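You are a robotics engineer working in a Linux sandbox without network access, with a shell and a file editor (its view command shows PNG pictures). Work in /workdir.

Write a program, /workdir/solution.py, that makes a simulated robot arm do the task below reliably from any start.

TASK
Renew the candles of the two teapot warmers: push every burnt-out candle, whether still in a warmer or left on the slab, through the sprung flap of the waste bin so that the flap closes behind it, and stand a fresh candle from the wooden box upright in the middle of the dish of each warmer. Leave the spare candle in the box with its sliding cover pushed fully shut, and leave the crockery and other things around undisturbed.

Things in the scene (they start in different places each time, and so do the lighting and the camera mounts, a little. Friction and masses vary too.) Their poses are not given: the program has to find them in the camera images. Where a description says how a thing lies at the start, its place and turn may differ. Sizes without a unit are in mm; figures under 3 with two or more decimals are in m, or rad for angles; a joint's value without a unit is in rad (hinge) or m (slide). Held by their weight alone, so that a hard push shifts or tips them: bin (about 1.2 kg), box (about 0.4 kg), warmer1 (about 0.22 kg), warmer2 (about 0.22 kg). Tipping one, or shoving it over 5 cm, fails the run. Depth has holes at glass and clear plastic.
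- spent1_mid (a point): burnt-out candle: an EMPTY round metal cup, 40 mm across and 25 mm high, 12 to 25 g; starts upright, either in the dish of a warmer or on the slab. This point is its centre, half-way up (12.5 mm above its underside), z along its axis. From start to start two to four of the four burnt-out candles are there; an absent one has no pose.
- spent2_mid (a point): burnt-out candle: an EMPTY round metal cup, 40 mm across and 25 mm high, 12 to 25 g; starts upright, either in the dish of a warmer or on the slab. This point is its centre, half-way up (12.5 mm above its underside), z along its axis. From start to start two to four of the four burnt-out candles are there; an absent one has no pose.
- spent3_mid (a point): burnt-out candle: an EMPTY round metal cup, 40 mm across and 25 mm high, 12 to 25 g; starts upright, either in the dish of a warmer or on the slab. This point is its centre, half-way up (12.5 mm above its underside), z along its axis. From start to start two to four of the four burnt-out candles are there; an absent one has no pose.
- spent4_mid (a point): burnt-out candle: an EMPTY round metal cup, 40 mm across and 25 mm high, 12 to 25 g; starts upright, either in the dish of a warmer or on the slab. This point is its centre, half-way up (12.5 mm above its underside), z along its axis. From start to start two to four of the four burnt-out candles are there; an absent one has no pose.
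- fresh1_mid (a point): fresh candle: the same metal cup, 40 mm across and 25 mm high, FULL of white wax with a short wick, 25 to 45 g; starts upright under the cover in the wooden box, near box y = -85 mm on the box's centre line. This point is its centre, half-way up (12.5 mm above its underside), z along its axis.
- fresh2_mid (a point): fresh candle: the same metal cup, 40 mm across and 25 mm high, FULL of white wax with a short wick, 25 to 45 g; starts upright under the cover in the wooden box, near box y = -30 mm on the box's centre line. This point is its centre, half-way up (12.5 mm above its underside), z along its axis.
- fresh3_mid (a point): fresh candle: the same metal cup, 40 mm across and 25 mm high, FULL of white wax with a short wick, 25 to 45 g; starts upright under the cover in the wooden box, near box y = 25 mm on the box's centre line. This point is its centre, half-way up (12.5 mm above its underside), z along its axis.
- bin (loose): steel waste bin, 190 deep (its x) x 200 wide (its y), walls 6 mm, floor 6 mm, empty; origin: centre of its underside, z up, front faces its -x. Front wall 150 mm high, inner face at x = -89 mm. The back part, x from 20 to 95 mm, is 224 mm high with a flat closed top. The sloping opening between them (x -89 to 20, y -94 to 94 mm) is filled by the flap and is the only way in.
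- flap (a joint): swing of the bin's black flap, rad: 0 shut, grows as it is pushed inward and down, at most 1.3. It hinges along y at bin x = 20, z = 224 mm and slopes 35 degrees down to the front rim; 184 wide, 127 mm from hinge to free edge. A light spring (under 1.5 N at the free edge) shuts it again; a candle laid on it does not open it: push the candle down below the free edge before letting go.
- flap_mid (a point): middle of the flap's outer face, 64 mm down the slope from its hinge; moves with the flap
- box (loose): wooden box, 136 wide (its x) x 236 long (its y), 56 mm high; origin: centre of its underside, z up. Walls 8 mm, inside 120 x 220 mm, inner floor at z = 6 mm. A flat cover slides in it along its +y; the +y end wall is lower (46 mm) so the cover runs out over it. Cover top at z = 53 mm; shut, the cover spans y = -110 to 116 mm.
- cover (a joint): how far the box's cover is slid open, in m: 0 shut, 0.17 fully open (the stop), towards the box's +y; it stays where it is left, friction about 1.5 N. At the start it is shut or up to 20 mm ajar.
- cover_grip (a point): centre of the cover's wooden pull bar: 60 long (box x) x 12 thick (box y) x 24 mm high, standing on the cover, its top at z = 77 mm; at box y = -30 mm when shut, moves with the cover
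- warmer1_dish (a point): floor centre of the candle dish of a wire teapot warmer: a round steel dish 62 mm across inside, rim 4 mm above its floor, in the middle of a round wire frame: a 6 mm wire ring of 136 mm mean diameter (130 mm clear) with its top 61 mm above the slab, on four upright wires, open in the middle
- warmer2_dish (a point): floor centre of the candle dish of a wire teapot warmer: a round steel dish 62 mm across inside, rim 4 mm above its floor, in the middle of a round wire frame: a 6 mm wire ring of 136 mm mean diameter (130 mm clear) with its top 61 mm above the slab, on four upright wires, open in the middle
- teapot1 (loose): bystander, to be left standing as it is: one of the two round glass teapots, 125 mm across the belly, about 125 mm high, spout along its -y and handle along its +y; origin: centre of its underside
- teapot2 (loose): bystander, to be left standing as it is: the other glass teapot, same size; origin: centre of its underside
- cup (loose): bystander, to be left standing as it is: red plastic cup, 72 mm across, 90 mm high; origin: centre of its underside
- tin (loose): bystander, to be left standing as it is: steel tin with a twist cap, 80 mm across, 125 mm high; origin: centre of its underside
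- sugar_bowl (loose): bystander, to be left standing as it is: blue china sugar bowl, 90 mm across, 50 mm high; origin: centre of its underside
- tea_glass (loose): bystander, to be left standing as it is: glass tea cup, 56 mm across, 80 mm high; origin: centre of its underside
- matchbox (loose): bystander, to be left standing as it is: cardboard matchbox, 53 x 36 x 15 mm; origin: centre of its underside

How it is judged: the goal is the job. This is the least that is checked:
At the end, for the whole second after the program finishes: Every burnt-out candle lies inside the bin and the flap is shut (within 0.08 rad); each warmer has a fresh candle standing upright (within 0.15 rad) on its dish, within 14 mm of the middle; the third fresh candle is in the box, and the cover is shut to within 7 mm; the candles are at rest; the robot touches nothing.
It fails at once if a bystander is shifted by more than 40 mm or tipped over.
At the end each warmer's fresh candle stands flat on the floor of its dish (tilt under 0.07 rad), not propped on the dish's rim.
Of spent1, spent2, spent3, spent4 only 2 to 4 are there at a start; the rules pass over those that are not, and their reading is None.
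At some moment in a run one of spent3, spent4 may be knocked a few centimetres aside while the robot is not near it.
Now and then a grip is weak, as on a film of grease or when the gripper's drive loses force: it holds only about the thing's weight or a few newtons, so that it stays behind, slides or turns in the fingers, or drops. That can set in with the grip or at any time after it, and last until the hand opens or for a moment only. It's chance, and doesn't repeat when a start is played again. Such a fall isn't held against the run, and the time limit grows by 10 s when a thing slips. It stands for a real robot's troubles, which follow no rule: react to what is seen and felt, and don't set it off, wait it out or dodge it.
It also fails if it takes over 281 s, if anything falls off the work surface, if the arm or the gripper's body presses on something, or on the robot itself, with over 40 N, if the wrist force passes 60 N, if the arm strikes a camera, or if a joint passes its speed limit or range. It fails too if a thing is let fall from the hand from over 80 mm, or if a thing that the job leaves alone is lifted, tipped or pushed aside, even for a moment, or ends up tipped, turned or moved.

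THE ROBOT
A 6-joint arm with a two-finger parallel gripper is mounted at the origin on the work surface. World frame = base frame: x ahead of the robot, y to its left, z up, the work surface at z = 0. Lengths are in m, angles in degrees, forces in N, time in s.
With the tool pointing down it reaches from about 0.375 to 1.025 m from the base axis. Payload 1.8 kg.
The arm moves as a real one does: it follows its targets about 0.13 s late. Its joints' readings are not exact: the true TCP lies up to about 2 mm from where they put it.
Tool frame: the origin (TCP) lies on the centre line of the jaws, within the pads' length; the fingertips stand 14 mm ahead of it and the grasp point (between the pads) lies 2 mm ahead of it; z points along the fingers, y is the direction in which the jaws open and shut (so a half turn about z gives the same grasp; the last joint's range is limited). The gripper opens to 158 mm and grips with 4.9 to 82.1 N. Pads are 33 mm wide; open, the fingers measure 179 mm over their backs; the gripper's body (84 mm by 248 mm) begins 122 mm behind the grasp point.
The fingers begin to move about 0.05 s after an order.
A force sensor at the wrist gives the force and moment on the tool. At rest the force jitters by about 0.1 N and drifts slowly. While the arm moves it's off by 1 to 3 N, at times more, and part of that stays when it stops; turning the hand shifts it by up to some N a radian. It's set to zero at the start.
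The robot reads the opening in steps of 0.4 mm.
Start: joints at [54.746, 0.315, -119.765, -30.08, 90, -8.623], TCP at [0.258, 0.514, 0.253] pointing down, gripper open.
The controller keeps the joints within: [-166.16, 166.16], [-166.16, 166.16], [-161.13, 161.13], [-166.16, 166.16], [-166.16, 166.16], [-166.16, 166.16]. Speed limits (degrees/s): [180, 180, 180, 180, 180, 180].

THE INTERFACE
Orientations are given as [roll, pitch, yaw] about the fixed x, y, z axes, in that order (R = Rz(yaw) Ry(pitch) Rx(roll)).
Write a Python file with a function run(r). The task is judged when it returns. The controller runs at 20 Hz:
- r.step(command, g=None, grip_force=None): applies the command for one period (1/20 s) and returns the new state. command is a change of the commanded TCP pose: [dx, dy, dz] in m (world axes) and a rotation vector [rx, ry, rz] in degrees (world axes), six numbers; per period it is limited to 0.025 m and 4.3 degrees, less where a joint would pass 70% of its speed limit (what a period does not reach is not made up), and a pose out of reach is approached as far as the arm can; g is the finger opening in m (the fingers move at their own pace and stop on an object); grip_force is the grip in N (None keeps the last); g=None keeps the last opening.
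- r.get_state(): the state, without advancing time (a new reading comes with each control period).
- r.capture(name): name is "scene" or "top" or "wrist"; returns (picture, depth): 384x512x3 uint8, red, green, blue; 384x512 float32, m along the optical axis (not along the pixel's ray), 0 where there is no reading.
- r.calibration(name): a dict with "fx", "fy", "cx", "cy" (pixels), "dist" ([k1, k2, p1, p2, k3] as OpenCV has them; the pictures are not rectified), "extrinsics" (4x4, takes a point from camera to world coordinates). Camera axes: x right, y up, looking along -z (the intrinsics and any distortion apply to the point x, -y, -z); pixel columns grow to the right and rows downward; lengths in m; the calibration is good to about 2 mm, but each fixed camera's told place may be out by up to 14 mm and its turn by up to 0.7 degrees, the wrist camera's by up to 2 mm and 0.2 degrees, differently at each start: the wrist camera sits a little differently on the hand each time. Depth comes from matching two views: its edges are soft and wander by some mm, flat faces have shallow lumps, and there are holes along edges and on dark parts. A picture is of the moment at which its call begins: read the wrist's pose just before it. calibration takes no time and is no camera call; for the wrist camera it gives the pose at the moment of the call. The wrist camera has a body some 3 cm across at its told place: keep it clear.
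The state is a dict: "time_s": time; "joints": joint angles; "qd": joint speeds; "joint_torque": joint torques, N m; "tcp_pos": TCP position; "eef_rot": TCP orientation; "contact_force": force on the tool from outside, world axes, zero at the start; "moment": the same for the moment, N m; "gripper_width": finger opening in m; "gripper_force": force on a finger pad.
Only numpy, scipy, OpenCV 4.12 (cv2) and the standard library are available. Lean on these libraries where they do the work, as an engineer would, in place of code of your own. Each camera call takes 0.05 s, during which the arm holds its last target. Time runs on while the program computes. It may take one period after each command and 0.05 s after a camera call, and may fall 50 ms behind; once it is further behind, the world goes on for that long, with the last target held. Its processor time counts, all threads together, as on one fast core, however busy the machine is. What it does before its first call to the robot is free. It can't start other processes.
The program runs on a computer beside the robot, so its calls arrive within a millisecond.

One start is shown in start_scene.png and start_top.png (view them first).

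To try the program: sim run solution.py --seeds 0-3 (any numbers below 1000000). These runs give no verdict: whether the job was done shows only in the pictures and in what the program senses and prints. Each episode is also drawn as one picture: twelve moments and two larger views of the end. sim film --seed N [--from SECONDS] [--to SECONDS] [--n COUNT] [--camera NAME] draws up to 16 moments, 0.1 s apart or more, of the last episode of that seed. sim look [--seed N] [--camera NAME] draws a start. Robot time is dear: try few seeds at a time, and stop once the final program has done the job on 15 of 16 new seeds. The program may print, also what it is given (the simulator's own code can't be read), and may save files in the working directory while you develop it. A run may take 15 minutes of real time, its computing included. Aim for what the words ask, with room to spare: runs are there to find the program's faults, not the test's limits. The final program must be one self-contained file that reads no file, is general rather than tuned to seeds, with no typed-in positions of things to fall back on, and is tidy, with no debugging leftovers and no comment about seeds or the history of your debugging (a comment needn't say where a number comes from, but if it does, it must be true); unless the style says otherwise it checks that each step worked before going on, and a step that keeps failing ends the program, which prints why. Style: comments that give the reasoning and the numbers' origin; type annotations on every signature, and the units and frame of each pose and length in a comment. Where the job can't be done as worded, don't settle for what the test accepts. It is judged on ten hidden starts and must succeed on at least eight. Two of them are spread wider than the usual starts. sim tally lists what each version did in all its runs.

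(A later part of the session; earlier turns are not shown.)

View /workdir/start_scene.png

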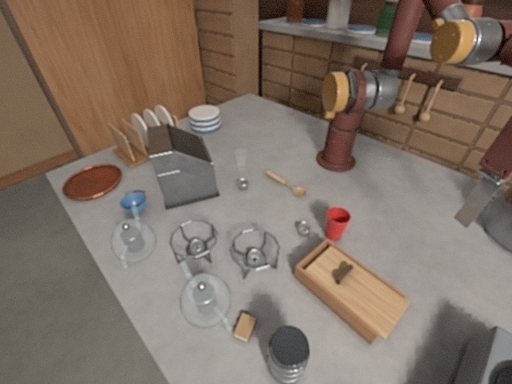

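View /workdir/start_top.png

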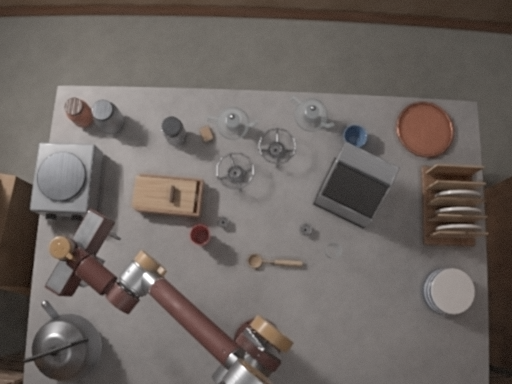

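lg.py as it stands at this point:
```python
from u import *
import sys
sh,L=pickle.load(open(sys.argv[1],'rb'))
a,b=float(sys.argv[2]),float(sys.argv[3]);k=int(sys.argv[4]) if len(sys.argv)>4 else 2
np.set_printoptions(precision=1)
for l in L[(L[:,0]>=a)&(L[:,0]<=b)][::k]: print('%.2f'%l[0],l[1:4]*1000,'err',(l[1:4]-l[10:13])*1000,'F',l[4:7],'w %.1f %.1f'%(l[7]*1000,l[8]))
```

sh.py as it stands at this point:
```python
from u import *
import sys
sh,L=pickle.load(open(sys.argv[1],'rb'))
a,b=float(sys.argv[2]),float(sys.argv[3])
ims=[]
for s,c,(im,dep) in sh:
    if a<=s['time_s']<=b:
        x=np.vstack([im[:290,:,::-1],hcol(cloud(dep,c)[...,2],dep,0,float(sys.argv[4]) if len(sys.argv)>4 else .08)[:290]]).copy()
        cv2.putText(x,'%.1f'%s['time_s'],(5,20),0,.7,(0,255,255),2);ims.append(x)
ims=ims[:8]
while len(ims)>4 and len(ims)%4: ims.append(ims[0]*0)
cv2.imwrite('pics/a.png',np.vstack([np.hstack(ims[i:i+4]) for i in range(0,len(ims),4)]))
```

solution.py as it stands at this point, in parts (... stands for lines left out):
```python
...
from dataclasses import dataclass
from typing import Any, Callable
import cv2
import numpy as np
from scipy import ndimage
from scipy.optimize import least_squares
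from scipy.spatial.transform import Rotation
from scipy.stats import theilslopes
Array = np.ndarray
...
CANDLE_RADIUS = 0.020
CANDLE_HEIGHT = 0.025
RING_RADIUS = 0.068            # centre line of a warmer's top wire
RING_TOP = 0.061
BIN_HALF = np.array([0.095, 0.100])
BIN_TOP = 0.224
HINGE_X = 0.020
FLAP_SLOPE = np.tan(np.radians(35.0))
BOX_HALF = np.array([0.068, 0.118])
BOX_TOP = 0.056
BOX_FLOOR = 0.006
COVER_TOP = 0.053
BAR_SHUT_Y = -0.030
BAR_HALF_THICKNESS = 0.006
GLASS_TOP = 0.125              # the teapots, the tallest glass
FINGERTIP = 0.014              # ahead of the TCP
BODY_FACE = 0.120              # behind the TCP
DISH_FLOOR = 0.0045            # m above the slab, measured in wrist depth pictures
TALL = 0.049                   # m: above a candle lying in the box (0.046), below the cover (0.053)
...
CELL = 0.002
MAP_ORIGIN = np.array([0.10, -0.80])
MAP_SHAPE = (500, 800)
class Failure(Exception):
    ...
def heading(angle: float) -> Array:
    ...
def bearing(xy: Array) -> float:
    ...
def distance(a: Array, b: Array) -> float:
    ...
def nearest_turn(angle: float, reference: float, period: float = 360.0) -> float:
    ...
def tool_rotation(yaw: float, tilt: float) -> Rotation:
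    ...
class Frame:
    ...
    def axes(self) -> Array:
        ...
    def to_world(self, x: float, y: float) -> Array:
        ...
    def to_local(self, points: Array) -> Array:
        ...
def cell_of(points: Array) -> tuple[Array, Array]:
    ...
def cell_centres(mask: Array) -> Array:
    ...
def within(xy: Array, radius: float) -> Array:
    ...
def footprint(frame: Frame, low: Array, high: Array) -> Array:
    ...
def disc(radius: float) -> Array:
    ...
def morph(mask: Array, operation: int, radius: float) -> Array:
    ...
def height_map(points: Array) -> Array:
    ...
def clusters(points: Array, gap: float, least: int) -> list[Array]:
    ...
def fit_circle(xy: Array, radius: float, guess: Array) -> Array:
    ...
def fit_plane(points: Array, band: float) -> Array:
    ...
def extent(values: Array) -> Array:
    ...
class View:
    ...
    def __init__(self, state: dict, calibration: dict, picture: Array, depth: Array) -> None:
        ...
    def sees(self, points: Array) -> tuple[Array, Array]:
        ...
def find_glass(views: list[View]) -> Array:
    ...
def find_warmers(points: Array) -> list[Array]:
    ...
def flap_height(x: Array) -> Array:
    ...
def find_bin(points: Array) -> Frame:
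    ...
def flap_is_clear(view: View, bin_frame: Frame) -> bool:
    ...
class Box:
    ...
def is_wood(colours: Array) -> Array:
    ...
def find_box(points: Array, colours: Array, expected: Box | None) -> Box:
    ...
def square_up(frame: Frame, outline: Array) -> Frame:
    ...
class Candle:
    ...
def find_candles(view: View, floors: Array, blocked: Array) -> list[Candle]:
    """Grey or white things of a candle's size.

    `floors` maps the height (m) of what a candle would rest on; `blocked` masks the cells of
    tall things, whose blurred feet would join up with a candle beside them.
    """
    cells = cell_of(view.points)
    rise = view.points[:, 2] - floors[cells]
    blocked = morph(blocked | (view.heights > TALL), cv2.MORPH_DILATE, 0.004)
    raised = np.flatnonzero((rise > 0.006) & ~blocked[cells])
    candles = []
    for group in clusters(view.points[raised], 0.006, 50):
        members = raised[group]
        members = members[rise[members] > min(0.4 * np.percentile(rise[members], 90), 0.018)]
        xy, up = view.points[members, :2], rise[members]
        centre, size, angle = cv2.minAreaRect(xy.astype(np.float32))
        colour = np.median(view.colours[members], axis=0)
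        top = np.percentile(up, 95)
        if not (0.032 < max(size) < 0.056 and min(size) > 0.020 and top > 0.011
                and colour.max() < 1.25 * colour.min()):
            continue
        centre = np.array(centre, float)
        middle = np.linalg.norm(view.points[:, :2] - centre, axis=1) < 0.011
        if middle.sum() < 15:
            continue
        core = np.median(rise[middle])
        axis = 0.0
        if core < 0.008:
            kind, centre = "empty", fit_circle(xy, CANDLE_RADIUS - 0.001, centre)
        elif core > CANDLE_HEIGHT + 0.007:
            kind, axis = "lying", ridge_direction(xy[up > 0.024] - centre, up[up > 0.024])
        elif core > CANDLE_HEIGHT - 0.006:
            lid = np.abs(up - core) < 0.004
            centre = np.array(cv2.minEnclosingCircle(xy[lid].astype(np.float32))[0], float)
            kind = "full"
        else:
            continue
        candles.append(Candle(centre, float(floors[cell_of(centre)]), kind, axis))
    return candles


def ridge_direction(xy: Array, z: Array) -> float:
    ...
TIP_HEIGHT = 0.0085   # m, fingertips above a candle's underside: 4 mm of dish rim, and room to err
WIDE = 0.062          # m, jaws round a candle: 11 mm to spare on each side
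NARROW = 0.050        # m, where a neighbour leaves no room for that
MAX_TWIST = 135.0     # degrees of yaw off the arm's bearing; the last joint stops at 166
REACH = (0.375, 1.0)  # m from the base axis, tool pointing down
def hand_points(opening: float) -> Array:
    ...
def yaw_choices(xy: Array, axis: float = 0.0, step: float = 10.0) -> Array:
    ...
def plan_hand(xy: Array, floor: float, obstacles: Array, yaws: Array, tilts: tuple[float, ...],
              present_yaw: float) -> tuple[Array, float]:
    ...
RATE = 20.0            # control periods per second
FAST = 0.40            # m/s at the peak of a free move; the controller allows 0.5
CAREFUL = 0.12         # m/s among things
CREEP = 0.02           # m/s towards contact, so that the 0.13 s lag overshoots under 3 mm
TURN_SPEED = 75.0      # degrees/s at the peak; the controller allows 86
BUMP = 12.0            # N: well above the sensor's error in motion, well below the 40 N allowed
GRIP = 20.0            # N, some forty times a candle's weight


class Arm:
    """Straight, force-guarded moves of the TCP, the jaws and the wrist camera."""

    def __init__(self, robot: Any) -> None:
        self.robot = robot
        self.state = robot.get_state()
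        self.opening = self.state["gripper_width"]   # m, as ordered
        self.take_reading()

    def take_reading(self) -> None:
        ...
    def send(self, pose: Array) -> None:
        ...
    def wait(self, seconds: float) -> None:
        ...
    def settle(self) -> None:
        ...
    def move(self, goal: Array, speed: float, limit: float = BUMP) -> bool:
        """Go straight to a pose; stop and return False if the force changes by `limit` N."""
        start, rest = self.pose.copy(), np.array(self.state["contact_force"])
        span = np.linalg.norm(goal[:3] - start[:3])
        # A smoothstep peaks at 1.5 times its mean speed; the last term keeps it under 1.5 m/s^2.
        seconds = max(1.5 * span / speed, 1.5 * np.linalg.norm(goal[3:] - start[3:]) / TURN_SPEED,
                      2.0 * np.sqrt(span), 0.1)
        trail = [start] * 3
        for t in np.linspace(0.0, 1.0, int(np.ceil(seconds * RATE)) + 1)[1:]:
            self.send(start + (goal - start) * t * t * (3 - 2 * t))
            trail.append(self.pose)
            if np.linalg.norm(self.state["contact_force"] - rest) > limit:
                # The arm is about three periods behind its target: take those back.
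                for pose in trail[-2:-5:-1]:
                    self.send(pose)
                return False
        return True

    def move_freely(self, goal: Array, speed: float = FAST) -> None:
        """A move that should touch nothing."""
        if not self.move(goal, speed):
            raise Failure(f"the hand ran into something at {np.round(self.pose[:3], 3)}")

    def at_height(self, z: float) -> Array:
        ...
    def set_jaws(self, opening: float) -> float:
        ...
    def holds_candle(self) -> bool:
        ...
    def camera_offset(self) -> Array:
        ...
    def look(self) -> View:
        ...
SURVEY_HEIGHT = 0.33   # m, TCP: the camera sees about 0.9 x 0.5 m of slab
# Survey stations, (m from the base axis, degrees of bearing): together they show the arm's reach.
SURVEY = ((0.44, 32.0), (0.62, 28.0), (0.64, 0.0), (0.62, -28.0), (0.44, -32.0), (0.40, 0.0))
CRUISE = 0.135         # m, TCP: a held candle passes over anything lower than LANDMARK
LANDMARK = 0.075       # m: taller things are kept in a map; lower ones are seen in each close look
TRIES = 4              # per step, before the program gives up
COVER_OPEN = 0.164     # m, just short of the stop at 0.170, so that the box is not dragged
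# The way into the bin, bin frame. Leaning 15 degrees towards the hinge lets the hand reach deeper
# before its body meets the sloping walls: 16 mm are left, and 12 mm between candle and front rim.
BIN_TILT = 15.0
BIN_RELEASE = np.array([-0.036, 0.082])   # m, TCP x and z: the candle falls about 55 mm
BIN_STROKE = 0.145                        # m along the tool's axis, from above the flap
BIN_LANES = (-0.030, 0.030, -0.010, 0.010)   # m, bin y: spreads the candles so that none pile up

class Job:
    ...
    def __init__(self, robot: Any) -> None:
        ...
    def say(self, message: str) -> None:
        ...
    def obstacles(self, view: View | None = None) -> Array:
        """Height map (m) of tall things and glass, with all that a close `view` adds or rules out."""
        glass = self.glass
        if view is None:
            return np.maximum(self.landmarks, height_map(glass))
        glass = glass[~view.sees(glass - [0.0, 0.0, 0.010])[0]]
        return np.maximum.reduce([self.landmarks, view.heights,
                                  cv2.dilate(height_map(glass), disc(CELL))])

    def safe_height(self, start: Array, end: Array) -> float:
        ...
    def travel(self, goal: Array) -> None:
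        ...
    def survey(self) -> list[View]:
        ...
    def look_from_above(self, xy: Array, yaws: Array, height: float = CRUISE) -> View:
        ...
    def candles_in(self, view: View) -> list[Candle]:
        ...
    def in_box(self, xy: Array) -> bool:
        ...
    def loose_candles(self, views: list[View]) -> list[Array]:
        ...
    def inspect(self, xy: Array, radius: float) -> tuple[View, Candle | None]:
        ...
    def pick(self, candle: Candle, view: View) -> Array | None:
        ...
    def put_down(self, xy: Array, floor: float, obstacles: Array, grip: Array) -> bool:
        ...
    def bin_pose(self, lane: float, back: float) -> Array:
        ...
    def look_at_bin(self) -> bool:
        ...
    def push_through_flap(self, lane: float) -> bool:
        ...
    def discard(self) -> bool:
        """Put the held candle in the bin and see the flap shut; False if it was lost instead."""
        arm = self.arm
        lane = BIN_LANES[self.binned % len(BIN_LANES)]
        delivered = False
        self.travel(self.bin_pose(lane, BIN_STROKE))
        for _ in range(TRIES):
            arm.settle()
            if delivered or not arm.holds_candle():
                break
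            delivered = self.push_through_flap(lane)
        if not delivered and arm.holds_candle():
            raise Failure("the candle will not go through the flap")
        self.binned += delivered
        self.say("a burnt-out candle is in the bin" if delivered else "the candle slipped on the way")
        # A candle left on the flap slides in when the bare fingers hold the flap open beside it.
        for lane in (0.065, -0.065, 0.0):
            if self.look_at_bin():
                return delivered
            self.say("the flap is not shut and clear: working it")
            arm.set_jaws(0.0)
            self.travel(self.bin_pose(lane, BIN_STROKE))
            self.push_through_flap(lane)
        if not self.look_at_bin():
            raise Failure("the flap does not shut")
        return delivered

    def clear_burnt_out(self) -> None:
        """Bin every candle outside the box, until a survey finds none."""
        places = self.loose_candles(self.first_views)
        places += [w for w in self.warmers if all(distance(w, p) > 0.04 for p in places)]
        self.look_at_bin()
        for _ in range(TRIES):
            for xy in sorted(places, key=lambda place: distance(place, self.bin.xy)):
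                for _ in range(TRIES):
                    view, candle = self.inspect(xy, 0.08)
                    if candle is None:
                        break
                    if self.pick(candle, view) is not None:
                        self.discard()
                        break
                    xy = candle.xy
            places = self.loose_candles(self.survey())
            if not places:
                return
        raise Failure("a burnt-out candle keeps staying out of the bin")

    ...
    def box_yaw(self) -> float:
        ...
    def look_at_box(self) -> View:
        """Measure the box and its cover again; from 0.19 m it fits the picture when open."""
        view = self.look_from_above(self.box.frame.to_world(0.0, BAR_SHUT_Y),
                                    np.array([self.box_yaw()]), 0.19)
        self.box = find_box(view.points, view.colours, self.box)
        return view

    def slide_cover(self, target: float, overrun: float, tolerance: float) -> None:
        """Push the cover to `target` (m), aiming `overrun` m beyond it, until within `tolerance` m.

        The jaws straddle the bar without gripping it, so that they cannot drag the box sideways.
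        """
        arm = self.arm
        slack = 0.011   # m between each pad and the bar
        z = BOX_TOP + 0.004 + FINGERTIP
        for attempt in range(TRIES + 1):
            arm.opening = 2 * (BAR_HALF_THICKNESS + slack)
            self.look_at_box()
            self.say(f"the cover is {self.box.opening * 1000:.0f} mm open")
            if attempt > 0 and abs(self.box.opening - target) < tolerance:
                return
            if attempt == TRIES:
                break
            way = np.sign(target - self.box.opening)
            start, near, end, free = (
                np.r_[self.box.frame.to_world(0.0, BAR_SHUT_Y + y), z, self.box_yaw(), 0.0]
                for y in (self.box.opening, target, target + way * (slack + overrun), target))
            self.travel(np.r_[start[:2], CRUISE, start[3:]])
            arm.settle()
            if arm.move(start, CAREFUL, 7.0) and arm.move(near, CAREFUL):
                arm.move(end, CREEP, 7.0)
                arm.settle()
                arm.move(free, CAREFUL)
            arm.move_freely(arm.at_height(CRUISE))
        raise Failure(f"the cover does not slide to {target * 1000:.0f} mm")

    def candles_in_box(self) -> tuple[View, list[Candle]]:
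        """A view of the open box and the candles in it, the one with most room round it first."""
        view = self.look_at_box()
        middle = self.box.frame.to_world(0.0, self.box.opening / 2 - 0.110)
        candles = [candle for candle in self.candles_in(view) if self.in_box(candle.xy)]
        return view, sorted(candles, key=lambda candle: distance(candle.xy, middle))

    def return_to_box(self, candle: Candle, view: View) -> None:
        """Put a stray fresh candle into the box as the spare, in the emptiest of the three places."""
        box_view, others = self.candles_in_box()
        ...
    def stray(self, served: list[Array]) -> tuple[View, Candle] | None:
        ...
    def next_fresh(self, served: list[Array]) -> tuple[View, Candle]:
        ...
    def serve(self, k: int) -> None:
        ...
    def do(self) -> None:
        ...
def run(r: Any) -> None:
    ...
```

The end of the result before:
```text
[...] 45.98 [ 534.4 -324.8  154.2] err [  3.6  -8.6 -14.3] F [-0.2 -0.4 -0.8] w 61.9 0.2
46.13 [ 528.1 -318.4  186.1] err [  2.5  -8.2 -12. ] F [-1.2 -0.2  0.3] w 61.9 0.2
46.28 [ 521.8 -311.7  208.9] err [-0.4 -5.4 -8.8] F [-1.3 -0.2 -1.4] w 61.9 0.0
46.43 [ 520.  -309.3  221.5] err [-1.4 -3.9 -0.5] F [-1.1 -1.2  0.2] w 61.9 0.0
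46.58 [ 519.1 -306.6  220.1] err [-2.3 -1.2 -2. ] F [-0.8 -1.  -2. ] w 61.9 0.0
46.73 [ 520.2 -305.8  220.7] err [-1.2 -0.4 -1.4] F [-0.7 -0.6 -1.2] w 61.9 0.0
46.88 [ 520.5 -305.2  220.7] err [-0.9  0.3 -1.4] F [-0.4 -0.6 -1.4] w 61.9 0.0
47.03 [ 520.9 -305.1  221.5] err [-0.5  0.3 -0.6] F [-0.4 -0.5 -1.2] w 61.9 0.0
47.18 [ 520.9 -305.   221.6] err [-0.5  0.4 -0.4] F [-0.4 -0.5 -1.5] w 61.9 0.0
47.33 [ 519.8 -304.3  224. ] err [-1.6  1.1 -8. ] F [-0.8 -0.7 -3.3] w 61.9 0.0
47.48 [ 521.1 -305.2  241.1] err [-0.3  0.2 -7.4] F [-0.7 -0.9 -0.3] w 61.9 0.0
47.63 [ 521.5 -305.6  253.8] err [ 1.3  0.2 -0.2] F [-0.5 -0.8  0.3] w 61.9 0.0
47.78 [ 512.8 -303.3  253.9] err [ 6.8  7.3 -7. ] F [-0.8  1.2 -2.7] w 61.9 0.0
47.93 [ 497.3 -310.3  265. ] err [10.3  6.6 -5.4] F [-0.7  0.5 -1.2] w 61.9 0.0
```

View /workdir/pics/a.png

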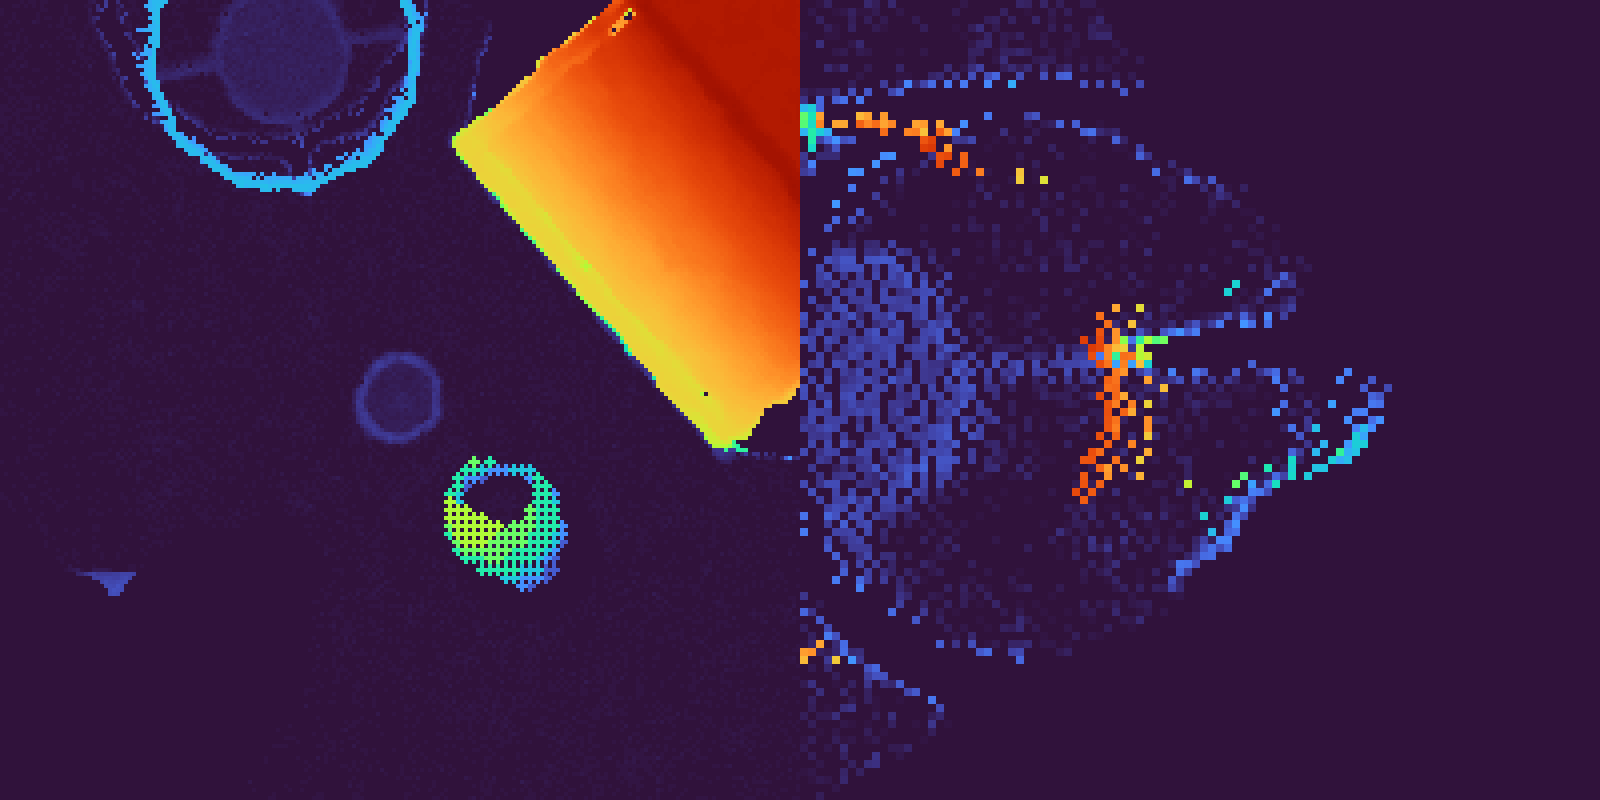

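```bash
cd /workdir; cat > ed.py <<'E'
s=open('solution.py').read()
def rep(a,b):
    global s
    assert s.count(a)==1,(s.count(a),a)
    s=s.replace(a,b)
def between(a,b,new):
    global s
    i=s.index(a);j=s.index(b,i);s=s[:i]+new+s[j:]
def save():
    open('solution.py','w').write(s);open('dev.py','w').write(s+open('hook.py').read())
E
python3 - <<'E'
from ed import *
rep('''            kind, centre = "empty", fit_circle(xy, CANDLE_RADIUS - 0.001, centre)
''','''            kind, centre = "empty", fit_circle(xy, CANDLE_RADIUS - 0.001, centre)
            # A cup's wall goes most of the way round; the smear behind a wire does not.
            wall = (xy - centre)[np.abs(np.linalg.norm(xy - centre, axis=1) - 0.019) < 0.004]
            sectors = np.histogram(np.arctan2(wall[:, 1], wall[:, 0]), 12, (-np.pi, np.pi))[0]
            if np.count_nonzero(sectors) < 8:
                continue
''')
rep("cv2.dilate(height_map(glass), disc(CELL))","cv2.dilate(height_map(glass), disc(2 * CELL))")
rep('''    def move_freely(''','''    def slide_pressing(self, goal: Array, speed: float, force: float) -> None:
        """Press down with `force` N and keep that up while going to a pose's x and y."""
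        rest = np.array(self.state["contact_force"])

        def step_to(xy: Array) -> Array:
            """One period towards `xy` (m), yielding in z; returns the force since `rest`, N."""
            lift = PRESS_GAIN * (self.state["contact_force"][2] - rest[2] - force)
            self.send(np.r_[xy, self.pose[2] + lift, self.pose[3:]])
            return self.state["contact_force"] - rest

        start = self.pose[:2].copy()
        if not any(step_to(start)[2] > 0.8 * force for _ in range(round(4.0 * RATE))):
            return
        for share in smoothstep(max(1.5 * distance(start, goal) / speed, 1.0)):
            if np.linalg.norm(step_to(start + (goal[:2] - start) * share)[:2]) > BUMP:
                return
        for _ in range(round(0.4 * RATE)):
            step_to(goal[:2])

    def move_freely(''')
rep('''        for t in np.linspace(0.0, 1.0, int(np.ceil(seconds * RATE)) + 1)[1:]:
            self.send(start + (goal - start) * t * t * (3 - 2 * t))
''','''        for share in smoothstep(seconds):
            self.send(start + (goal - start) * share)
''')
rep('''

class Arm:''','''PRESS_GAIN = 2e-5      # m per period for each N of force error


def smoothstep(seconds: float) -> Array:
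    """The share of a move done after each period, starting and ending at rest."""
    t = np.linspace(0.0, 1.0, int(np.ceil(seconds * RATE)) + 1)[1:]
    return t * t * (3 - 2 * t)


class Arm:''')
between("    def slide_cover","    def candles_in_box",'''    def slide_cover(self, target: float, overrun: float, tolerance: float) -> None:
        """Slide the cover to `target` (m), aiming `overrun` m beyond it, until within `tolerance` m.

        The slab holds the box hardly more firmly than the box holds its cover, so the hand presses
        down on the cover all the way: that adds to the first friction and not to the second.
        """
        arm = self.arm
        straddle = 2 * BAR_HALF_THICKNESS + 0.022   # m: 11 mm to spare on each side of the bar
        z = COVER_TOP + 0.004 + FINGERTIP
        arm.opening = straddle
        self.look_at_box()
        for _ in range(TRIES):
            way = np.sign(target - self.box.opening)
            start, end = (np.r_[self.box.frame.to_world(0.0, BAR_SHUT_Y + y), z, self.box_yaw(), 0.0]
                          for y in (self.box.opening, target + way * overrun))
            self.travel(np.r_[start[:2], CRUISE, start[3:]])
            arm.settle()
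            if arm.move(start, CAREFUL, 7.0):
                arm.settle()
                if abs(arm.set_jaws(0.0) - 2 * BAR_HALF_THICKNESS) < 0.004:
                    arm.slide_pressing(end, 0.08, HOLD_DOWN)
                arm.set_jaws(straddle)
            arm.move(arm.at_height(CRUISE), CAREFUL, 2 * HOLD_DOWN + BUMP)
            before = self.box.frame.xy
            self.look_at_box()
            self.say(f"the cover is {self.box.opening * 1000:.0f} mm open; "
                     f"the box moved {distance(before, self.box.frame.xy) * 1000:.0f} mm")
            if abs(self.box.opening - target) < tolerance:
                return
            if distance(before, self.box.frame.xy) > 0.020:
                raise Failure("the box slides along with its cover")
        raise Failure(f"the cover does not slide to {target * 1000:.0f} mm")

''')
rep('''# The way into the bin''','''HOLD_DOWN = 10.0       # N on the cover: with the box's own 5 N, three times the hold on the slab
# The way into the bin''')
between('''        for _ in range(TRIES):
            for xy in sorted(places''','''        raise Failure("a burnt-out''','''        for survey_count in range(TRIES):
            confirmed = False
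            for xy in sorted(places, key=lambda place: distance(place, self.bin.xy)):
                for _ in range(TRIES):
                    view, candle = self.inspect(xy, 0.08)
                    if candle is None:
                        break
                    confirmed, xy = True, candle.xy
                    if self.pick(candle, view) is not None:
                        self.discard()
                        break
            if survey_count > 0 and not confirmed:
                return
            places = self.loose_candles(self.survey())
''')
rep('''        raise Failure("a burnt-out candle keeps''','''        if places:
            raise Failure("a burnt-out candle keeps''')
save()
E
sim run dev.py --seeds 2
```

```text
seed 2: ran (166.22 s, 0.62 s of it while the program computed)
  peaks (forces smoothed over 0.04 s; joint_speed as a share of its limit): {'wrist_N': 18.34, 'joint_speed': 0.57}
  printed:
          loose [[0.435, -0.216], [0.418, 0.118], [0.589, 0.081]] W [[0.583, 0.083], [0.607, -0.157]] bin [ 0.547 -0.381] -48 box [0.48  0.281] 354
          plan [   0.436   -0.212    0.029 -100.      30.   ] 0.062
      28.6 s  a burnt-out candle is in the bin
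          plan [0.588 0.084 0.027 0.    0.   ] 0.062
      47.3 s  a burnt-out candle is in the bin
          plan [  0.417   0.118   0.022 -70.      0.   ] 0.062
      65.9 s  a burnt-out candle is in the bin
          loose [] W [[0.581, 0.085], [0.607, -0.155]] bin [ 0.547 -0.381] -49 box [0.48  0.281] 354
      88.8 s  the cover is 153 mm open; the box moved 4 mm
      96.8 s  the cover is 161 mm open; the box moved 4 mm
          loose [] W [[0.582, 0.084], [0.607, -0.155]] bin [ 0.547 -0.381] -49 box [0.479 0.284] 353
          plan [ 0.475  0.253  0.029 50.     0.   ] 0.062
          plan [ 0.582  0.084  0.027 50.     0.   ] 0.062
     125.0 s  a fresh candle stands 2.1 mm from the middle of warmer 1
          plan [   0.487    0.308    0.029 -100.       0.   ] 0.05
          plan [  0.609  -0.157   0.027 -90.      0.   ] 0.062
     145.5 s  a fresh candle stands 4.1 mm from the middle of warmer 2
     157.6 s  the cover is 9 mm open; the box moved 5 mm
     164.9 s  the cover is -0 mm open; the box moved 2 mm
     164.9 s  done
    data/r_350574913511.pkl
seed 2 drawn, picture: /workdir/pics/film_15_2.png
1 run
```

```bash
cd /workdir; f=data/r_350574913511.pkl; python3 lg.py $f 80.5 87.5 3;echo; python3 lg.py $f 118.5 124 2; python3 sh.py $f 88 112
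```

View /workdir/pics/a.png

View /workdir/pics/film_15_2.png

```text
80.53 [473.4 265.5 134. ] err [-0.8  0.3 -1. ] F [-0.2 -0.5 -1.3] w 34.1 0.0
80.67 [473.8 265.2 134.2] err [-0.4 -0.  -0.8] F [-0.2 -0.5 -1.2] w 34.1 0.0
80.83 [473.9 265.2 134.2] err [-0.3 -0.1 -0.1] F [-0.2 -0.4 -1.2] w 34.1 0.0
80.97 [477.7 266.7 134.8] err [3.5 1.5 8.7] F [ 0.1 -0.3  0.1] w 34.1 0.0
81.12 [477.3 266.5 121.9] err [ 3.2  1.3 10.5] F [ 0.4 -0.6 -0.4] w 34.1 0.0
81.28 [475.8 265.9 103.9] err [1.6 0.7 9.2] F [-0.4 -0.1 -1. ] w 34.1 0.0
81.42 [475.7 265.9  87.6] err [1.6 0.6 7.6] F [-0.3  0.  -0.4] w 34.1 0.0
81.58 [474.9 265.5  75.2] err [0.8 0.3 3.6] F [ 0.4  0.2 -1.6] w 34.1 0.0
81.72 [474.5 265.4  71.2] err [0.3 0.2 0.2] F [-0.3 -0.4 -1.5] w 34.1 0.0
81.88 [474.9 265.5  71.5] err [0.7 0.3 0.5] F [-0.  -0.4 -1.1] w 34.1 0.0
82.03 [474.4 265.5  71.3] err [0.3 0.3 0.3] F [ 2.1 -2.8 -3.6] w 15.3 2.4
82.17 [474.4 265.8  71.3] err [0.2 0.6 0.3] F [-0.2  0.5 -1.2] w 11.8 20.0
82.33 [474.4 265.8  71.3] err [0.2 0.6 0.7] F [-1.4  0.   0.7] w 11.8 20.0
82.47 [474.7 265.9  71.2] err [0.5 0.6 1.1] F [-3.5 -1.4  7.1] w 11.8 20.0
82.62 [474.9 266.   71.2] err [0.7 0.2 1.2] F [-4.1 -1.5  9.1] w 11.8 20.0
82.78 [475.2 266.3  71.2] err [ 0.7 -2.   1.1] F [-5.3 -1.5 14. ] w 11.8 20.0
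82.92 [475.9 268.   71.2] err [ 0.8 -5.   0.8] F [-5.2 -1.2 13.8] w 11.8 20.0
83.08 [476.9 272.7  71.3] err [ 1.1 -6.6  0.6] F [-4.1 -2.4  9.3] w 11.8 20.0
83.22 [477.8 279.7  71.2] err [ 1.  -7.5  0.5] F [-4.3 -1.3  8.6] w 11.8 20.0
83.38 [478.8 288.2  71.3] err [ 1.  -8.   0.5] F [-3.8 -1.2  8.8] w 11.8 20.0
83.53 [480.1 297.9  71.2] err [ 1.1 -8.5  0.5] F [-4.  -1.2  9.7] w 11.8 20.0
83.67 [481.3 308.5  71.3] err [ 1.  -8.7  0.4] F [-4.5 -1.2 10.1] w 11.8 20.0
83.83 [482.8 319.5  71.3] err [ 1.2 -9.2  0.4] F [-4.2 -1.4  9.4] w 11.8 20.0
83.97 [484.1 331.2  71.3] err [ 1.1 -9.1  0.3] F [-4.  -2.1 10.6] w 11.8 20.0
84.12 [485.8 342.7  71.3] err [ 1.4 -9.4  0.2] F [-3.7 -2.2  9.5] w 11.8 20.0
84.28 [487.2 354.5  71.4] err [ 1.4 -9.1  0.3] F [-3.8 -1.8 10.3] w 11.8 20.0
84.42 [488.4 365.9  71.3] err [ 1.3 -8.8  0.2] F [-5.1 -1.2  9.4] w 11.8 20.0
84.58 [489.7 376.8  71.4] err [ 1.4 -8.3  0.2] F [-4.9 -1.6 10.1] w 11.8 20.0
84.72 [491.5 386.3  71.4] err [ 2.  -8.2  0.2] F [-2.2 -2.4  8. ] w 11.8 20.0
84.88 [492.5 395.3  71.4] err [ 2.1 -7.5  0.1] F [-3.4 -2.2  8.8] w 11.8 20.0
85.03 [493.4 403.1  71.4] err [ 2.1 -6.6  0.2] F [-4.3 -1.6  9.7] w 11.8 20.0
85.17 [494.  409.2  71.4] err [ 2.2 -5.7  0.1] F [-3.8 -1.1 10.1] w 11.8 20.0
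85.33 [494.5 413.5  71.5] err [ 2.3 -4.7  0.1] F [-4.1 -1.2  9.8] w 11.8 20.0
85.47 [494.8 415.7  71.5] err [ 2.4 -3.7  0.1] F [-3.8 -1.6  9.7] w 11.8 20.0
85.62 [494.8 416.1  71.5] err [ 2.4 -3.3 -0. ] F [-3.8 -1.5  9.5] w 11.8 20.0
85.78 [494.8 416.1  71.5] err [ 2.5 -3.3 -0.1] F [-3.7 -1.6  9.5] w 11.8 20.0
85.92 [494.3 415.1  70.2] err [ 1.9 -4.2 -1.4] F [ 0.8  0.1 -0.8] w 18.4 0.0
86.08 [492.9 415.8  69.4] err [ 0.5 -3.6 -2.2] F [-0.6  0.2 -1.4] w 33.3 0.0
86.22 [492.3 417.6  69.9] err [-0.  -1.8 -1.6] F [-0.1  0.  -0.9] w 34.1 0.0
86.38 [491.6 418.6  70.1] err [-0.7 -0.7 -4.2] F [ 0.3  0.  -1. ] w 34.1 0.0
86.53 [489.9 418.   75.5] err [ -2.4  -1.4 -10.8] F [-0.1 -0.6 -1.4] w 34.1 0.0
86.67 [492.1 419.6  94.1] err [-0.3  0.2 -9.2] F [ 0.1 -1.5 -0.6] w 34.1 0.0
86.83 [492.4 419.7 112.7] err [-0.   0.4 -7.6] F [-0.9 -0.  -0.8] w 34.1 0.0
86.97 [492.6 420.  128. ] err [ 0.2  0.6 -4.3] F [-0.4  0.1 -0.7] w 34.1 0.0
87.12 [492.4 419.8 135.1] err [ 0.8  2.  -0.4] F [ 0.3  0.2 -0.7] w 34.1 0.0
87.28 [486.4 413.6 140.7] err [ 5.6 15.3 -1.2] F [ 0.7  3.  -1. ] w 34.1 0.0
87.42 [470.1 384.7 149.1] err [ 8.5 21.5 -4.4] F [-0.6  0.1 -1.7] w 34.1 0.0

118.53 [576.2  93.1 137.4] err [-4.5  7.7  2.4] F [ 0.4 -1.2 -2.5] w 39.6 20.0
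118.62 [580.9  84.8 136.5] err [-0.7  0.9  1.5] F [ 0.8 -1.2 -1.4] w 39.6 20.0
118.72 [580.8  84.  135.2] err [-0.8  0.2  0.2] F [-0.1 -0.3 -1.7] w 39.6 20.0
118.83 [580.7  84.  134.7] err [-0.9  0.2 -0.3] F [-0.1 -0.2 -1.5] w 39.6 20.0
118.92 [580.6  84.  134.4] err [-1.   0.2 -0.6] F [-0.3 -0.4 -1.4] w 39.6 20.0
119.03 [581.   84.  134.5] err [-0.6  0.2 -0.5] F [-0.3 -0.5 -1.7] w 39.6 20.0
119.12 [581.2  84.  134.6] err [-0.4  0.2 -0.4] F [-0.  -0.1 -1.6] w 39.6 20.0
119.22 [581.1  84.  134.4] err [-0.5  0.2 -0.1] F [-0.2 -0.4 -1.4] w 39.6 20.0
119.33 [580.9  84.1 132.8] err [-0.7  0.2  2.1] F [ 0.8 -0.5 -0.7] w 39.6 20.0
119.42 [582.3  84.  129.1] err [0.7 0.2 5. ] F [-0.1 -0.1 -2.5] w 39.6 20.0
119.53 [584.2  83.5 123.1] err [ 2.6 -0.3  8.1] F [ 0.5 -0.8 -1.2] w 39.6 20.0
119.62 [582.1  83.5 111.6] err [ 0.5 -0.3  7.3] F [-0.4 -1.5 -1.4] w 39.6 20.0
119.72 [581.6  83.5 100.1] err [ 0.  -0.3  7.4] F [-0.3 -0.6 -0.8] w 39.6 20.0
119.83 [581.6  83.5  88.5] err [ 0.  -0.3  7.5] F [ 0.2 -0.  -1.5] w 39.6 20.0
119.92 [581.5  83.5  76.7] err [-0.1 -0.3  6.9] F [ 0.2 -0.1 -1.8] w 39.6 20.0
120.03 [581.5  83.5  65.8] err [-0.1 -0.3  5.9] F [-0.7 -0.5 -2. ] w 39.6 20.0
120.12 [581.3  83.5  56.4] err [-0.3 -0.4  4.5] F [-0.2 -0.9 -1.5] w 39.6 20.0
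120.22 [581.1  83.5  49.2] err [-0.5 -0.3  2.6] F [-0.5 -0.7 -2.2] w 39.6 20.0
120.33 [581.   83.5  45. ] err [-0.6 -0.3  0.3] F [-0.  -0.6 -2. ] w 39.6 20.0
120.42 [581.2  83.6  44.1] err [-0.3 -0.2 -0.5] F [-0.1 -0.3 -1.9] w 39.6 20.0
120.53 [581.8  83.6  44.5] err [ 0.3 -0.2 -0.1] F [-0.1 -0.3 -1.4] w 39.6 20.0
120.62 [581.6  83.6  44.3] err [ 0.  -0.2 -0.3] F [-0.4 -0.3 -1.8] w 39.6 20.0
120.72 [581.8  83.6  44.5] err [ 0.2 -0.2  0.1] F [-0.  -0.3 -1.4] w 39.6 20.0
120.83 [581.5  83.6  44.1] err [-0.  -0.2  0.4] F [-0.3 -0.1 -1.5] w 39.6 20.0
120.92 [581.2  83.6  43. ] err [-0.3 -0.2  0.3] F [ 0.1 -0.3 -1.5] w 39.6 20.0
121.03 [581.2  83.6  41.8] err [-0.4 -0.2  0.4] F [ 0.1 -0.2 -1.7] w 39.6 20.0
121.12 [581.2  83.6  40.3] err [-0.4 -0.2  0.5] F [-0.2 -0.2 -1.6] w 39.6 20.0
121.22 [581.2  83.6  38.6] err [-0.3 -0.2  0.7] F [ 0.2 -0.1 -1.3] w 39.6 20.0
121.33 [581.2  83.6  36.8] err [-0.4 -0.2  0.7] F [-0.1 -0.5 -1.6] w 39.6 20.0
121.42 [581.2  83.6  34.9] err [-0.4 -0.2  0.7] F [-0.3 -0.5 -1.5] w 39.6 20.0
121.53 [581.2  83.6  32.9] err [-0.4 -0.2  0.7] F [-0.5 -0.6 -1.9] w 39.6 20.0
121.62 [581.2  83.6  31. ] err [-0.4 -0.2  0.7] F [-0.1 -0.  -1.5] w 39.6 20.0
121.72 [581.2  83.6  29.1] err [-0.3 -0.2  0.6] F [-0.2 -0.5 -1.6] w 39.6 20.0
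121.83 [581.2  83.6  27.4] err [-0.4 -0.2  0.5] F [-0.2 -0.2 -1.7] w 39.6 20.0
121.92 [581.6  83.6  26.2] err [ 0.  -0.2  0.7] F [-0.8 -0.2  1.6] w 39.6 20.0
122.03 [582.7  83.7  26.2] err [ 1.1 -0.2  0.6] F [-0.8 -0.3  5.1] w 39.6 20.0
122.12 [582.7  83.7  26.2] err [ 1.1 -0.1 -0.7] F [-0.6 -0.4  3.9] w 39.6 20.0
122.22 [582.7  83.7  26.2] err [ 1.1 -0.1 -0.7] F [-0.4 -0.4  3.9] w 39.6 20.0
122.33 [582.7  83.6  26.2] err [ 1.1 -0.2 -0.7] F [-0.5 -0.4  3.9] w 39.6 20.0
122.42 [582.7  83.6  26.2] err [ 1.1 -0.2 -0.7] F [ 0.5 -0.3  4.2] w 39.6 20.0
122.53 [579.3  84.1  23.8] err [-2.3  0.2 -3.1] F [-3.5  1.8  6.1] w 56.1 4.2
122.62 [579.6  83.2  24.1] err [-2.  -0.6 -2.8] F [ 0.5 -1.1 -0.7] w 61.2 0.0
122.72 [579.6  84.1  24.5] err [-2.   0.3 -2.4] F [-0.1  0.9 -1. ] w 61.9 0.0
122.83 [579.9  83.3  25.1] err [-1.6 -0.5 -1.8] F [-0.1 -1.  -1.3] w 61.9 0.0
122.92 [579.8  83.7  25.6] err [-1.8 -0.1 -2.8] F [-0.1  0.1 -1.7] w 61.9 0.0
123.03 [579.3  83.6  27.9] err [-2.3 -0.2 -5. ] F [-0.3 -0.5 -1.7] w 61.9 0.0
123.12 [579.1  83.5  33.1] err [-2.5 -0.3 -6.6] F [-0.  -0.7 -1.4] w 61.9 0.0
123.22 [578.5  83.8  40.2] err [-3.1 -0.  -8.2] F [-1.  -0.3 -2.4] w 61.9 0.0
123.33 [579.5  83.4  50. ] err [-2.1 -0.4 -8.5] F [-0.3 -0.9 -1.5] w 61.9 0.0
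123.42 [580.5  83.7  61. ] err [-1.1 -0.1 -8.4] F [ 0.6  0.3 -1. ] w 61.9 0.0
123.53 [580.7  83.6  72.3] err [-0.9 -0.2 -8.6] F [-0.2  0.2 -1.2] w 61.9 0.0
123.62 [580.6  83.6  83.8] err [-0.9 -0.2 -8.6] F [ 0.2 -1.  -1.4] w 61.9 0.0
123.72 [580.6  83.7  95.3] err [-1.  -0.2 -8.2] F [ 0.9 -0.3 -1.8] w 61.9 0.0
123.83 [580.6  83.6 106.1] err [-1.  -0.2 -7.4] F [ 0.1 -0.9 -2.1] w 61.9 0.0
123.92 [580.8  83.6 115.8] err [-0.8 -0.2 -6.4] F [-0.  -0.7 -2. ] w 61.9 0.0
```

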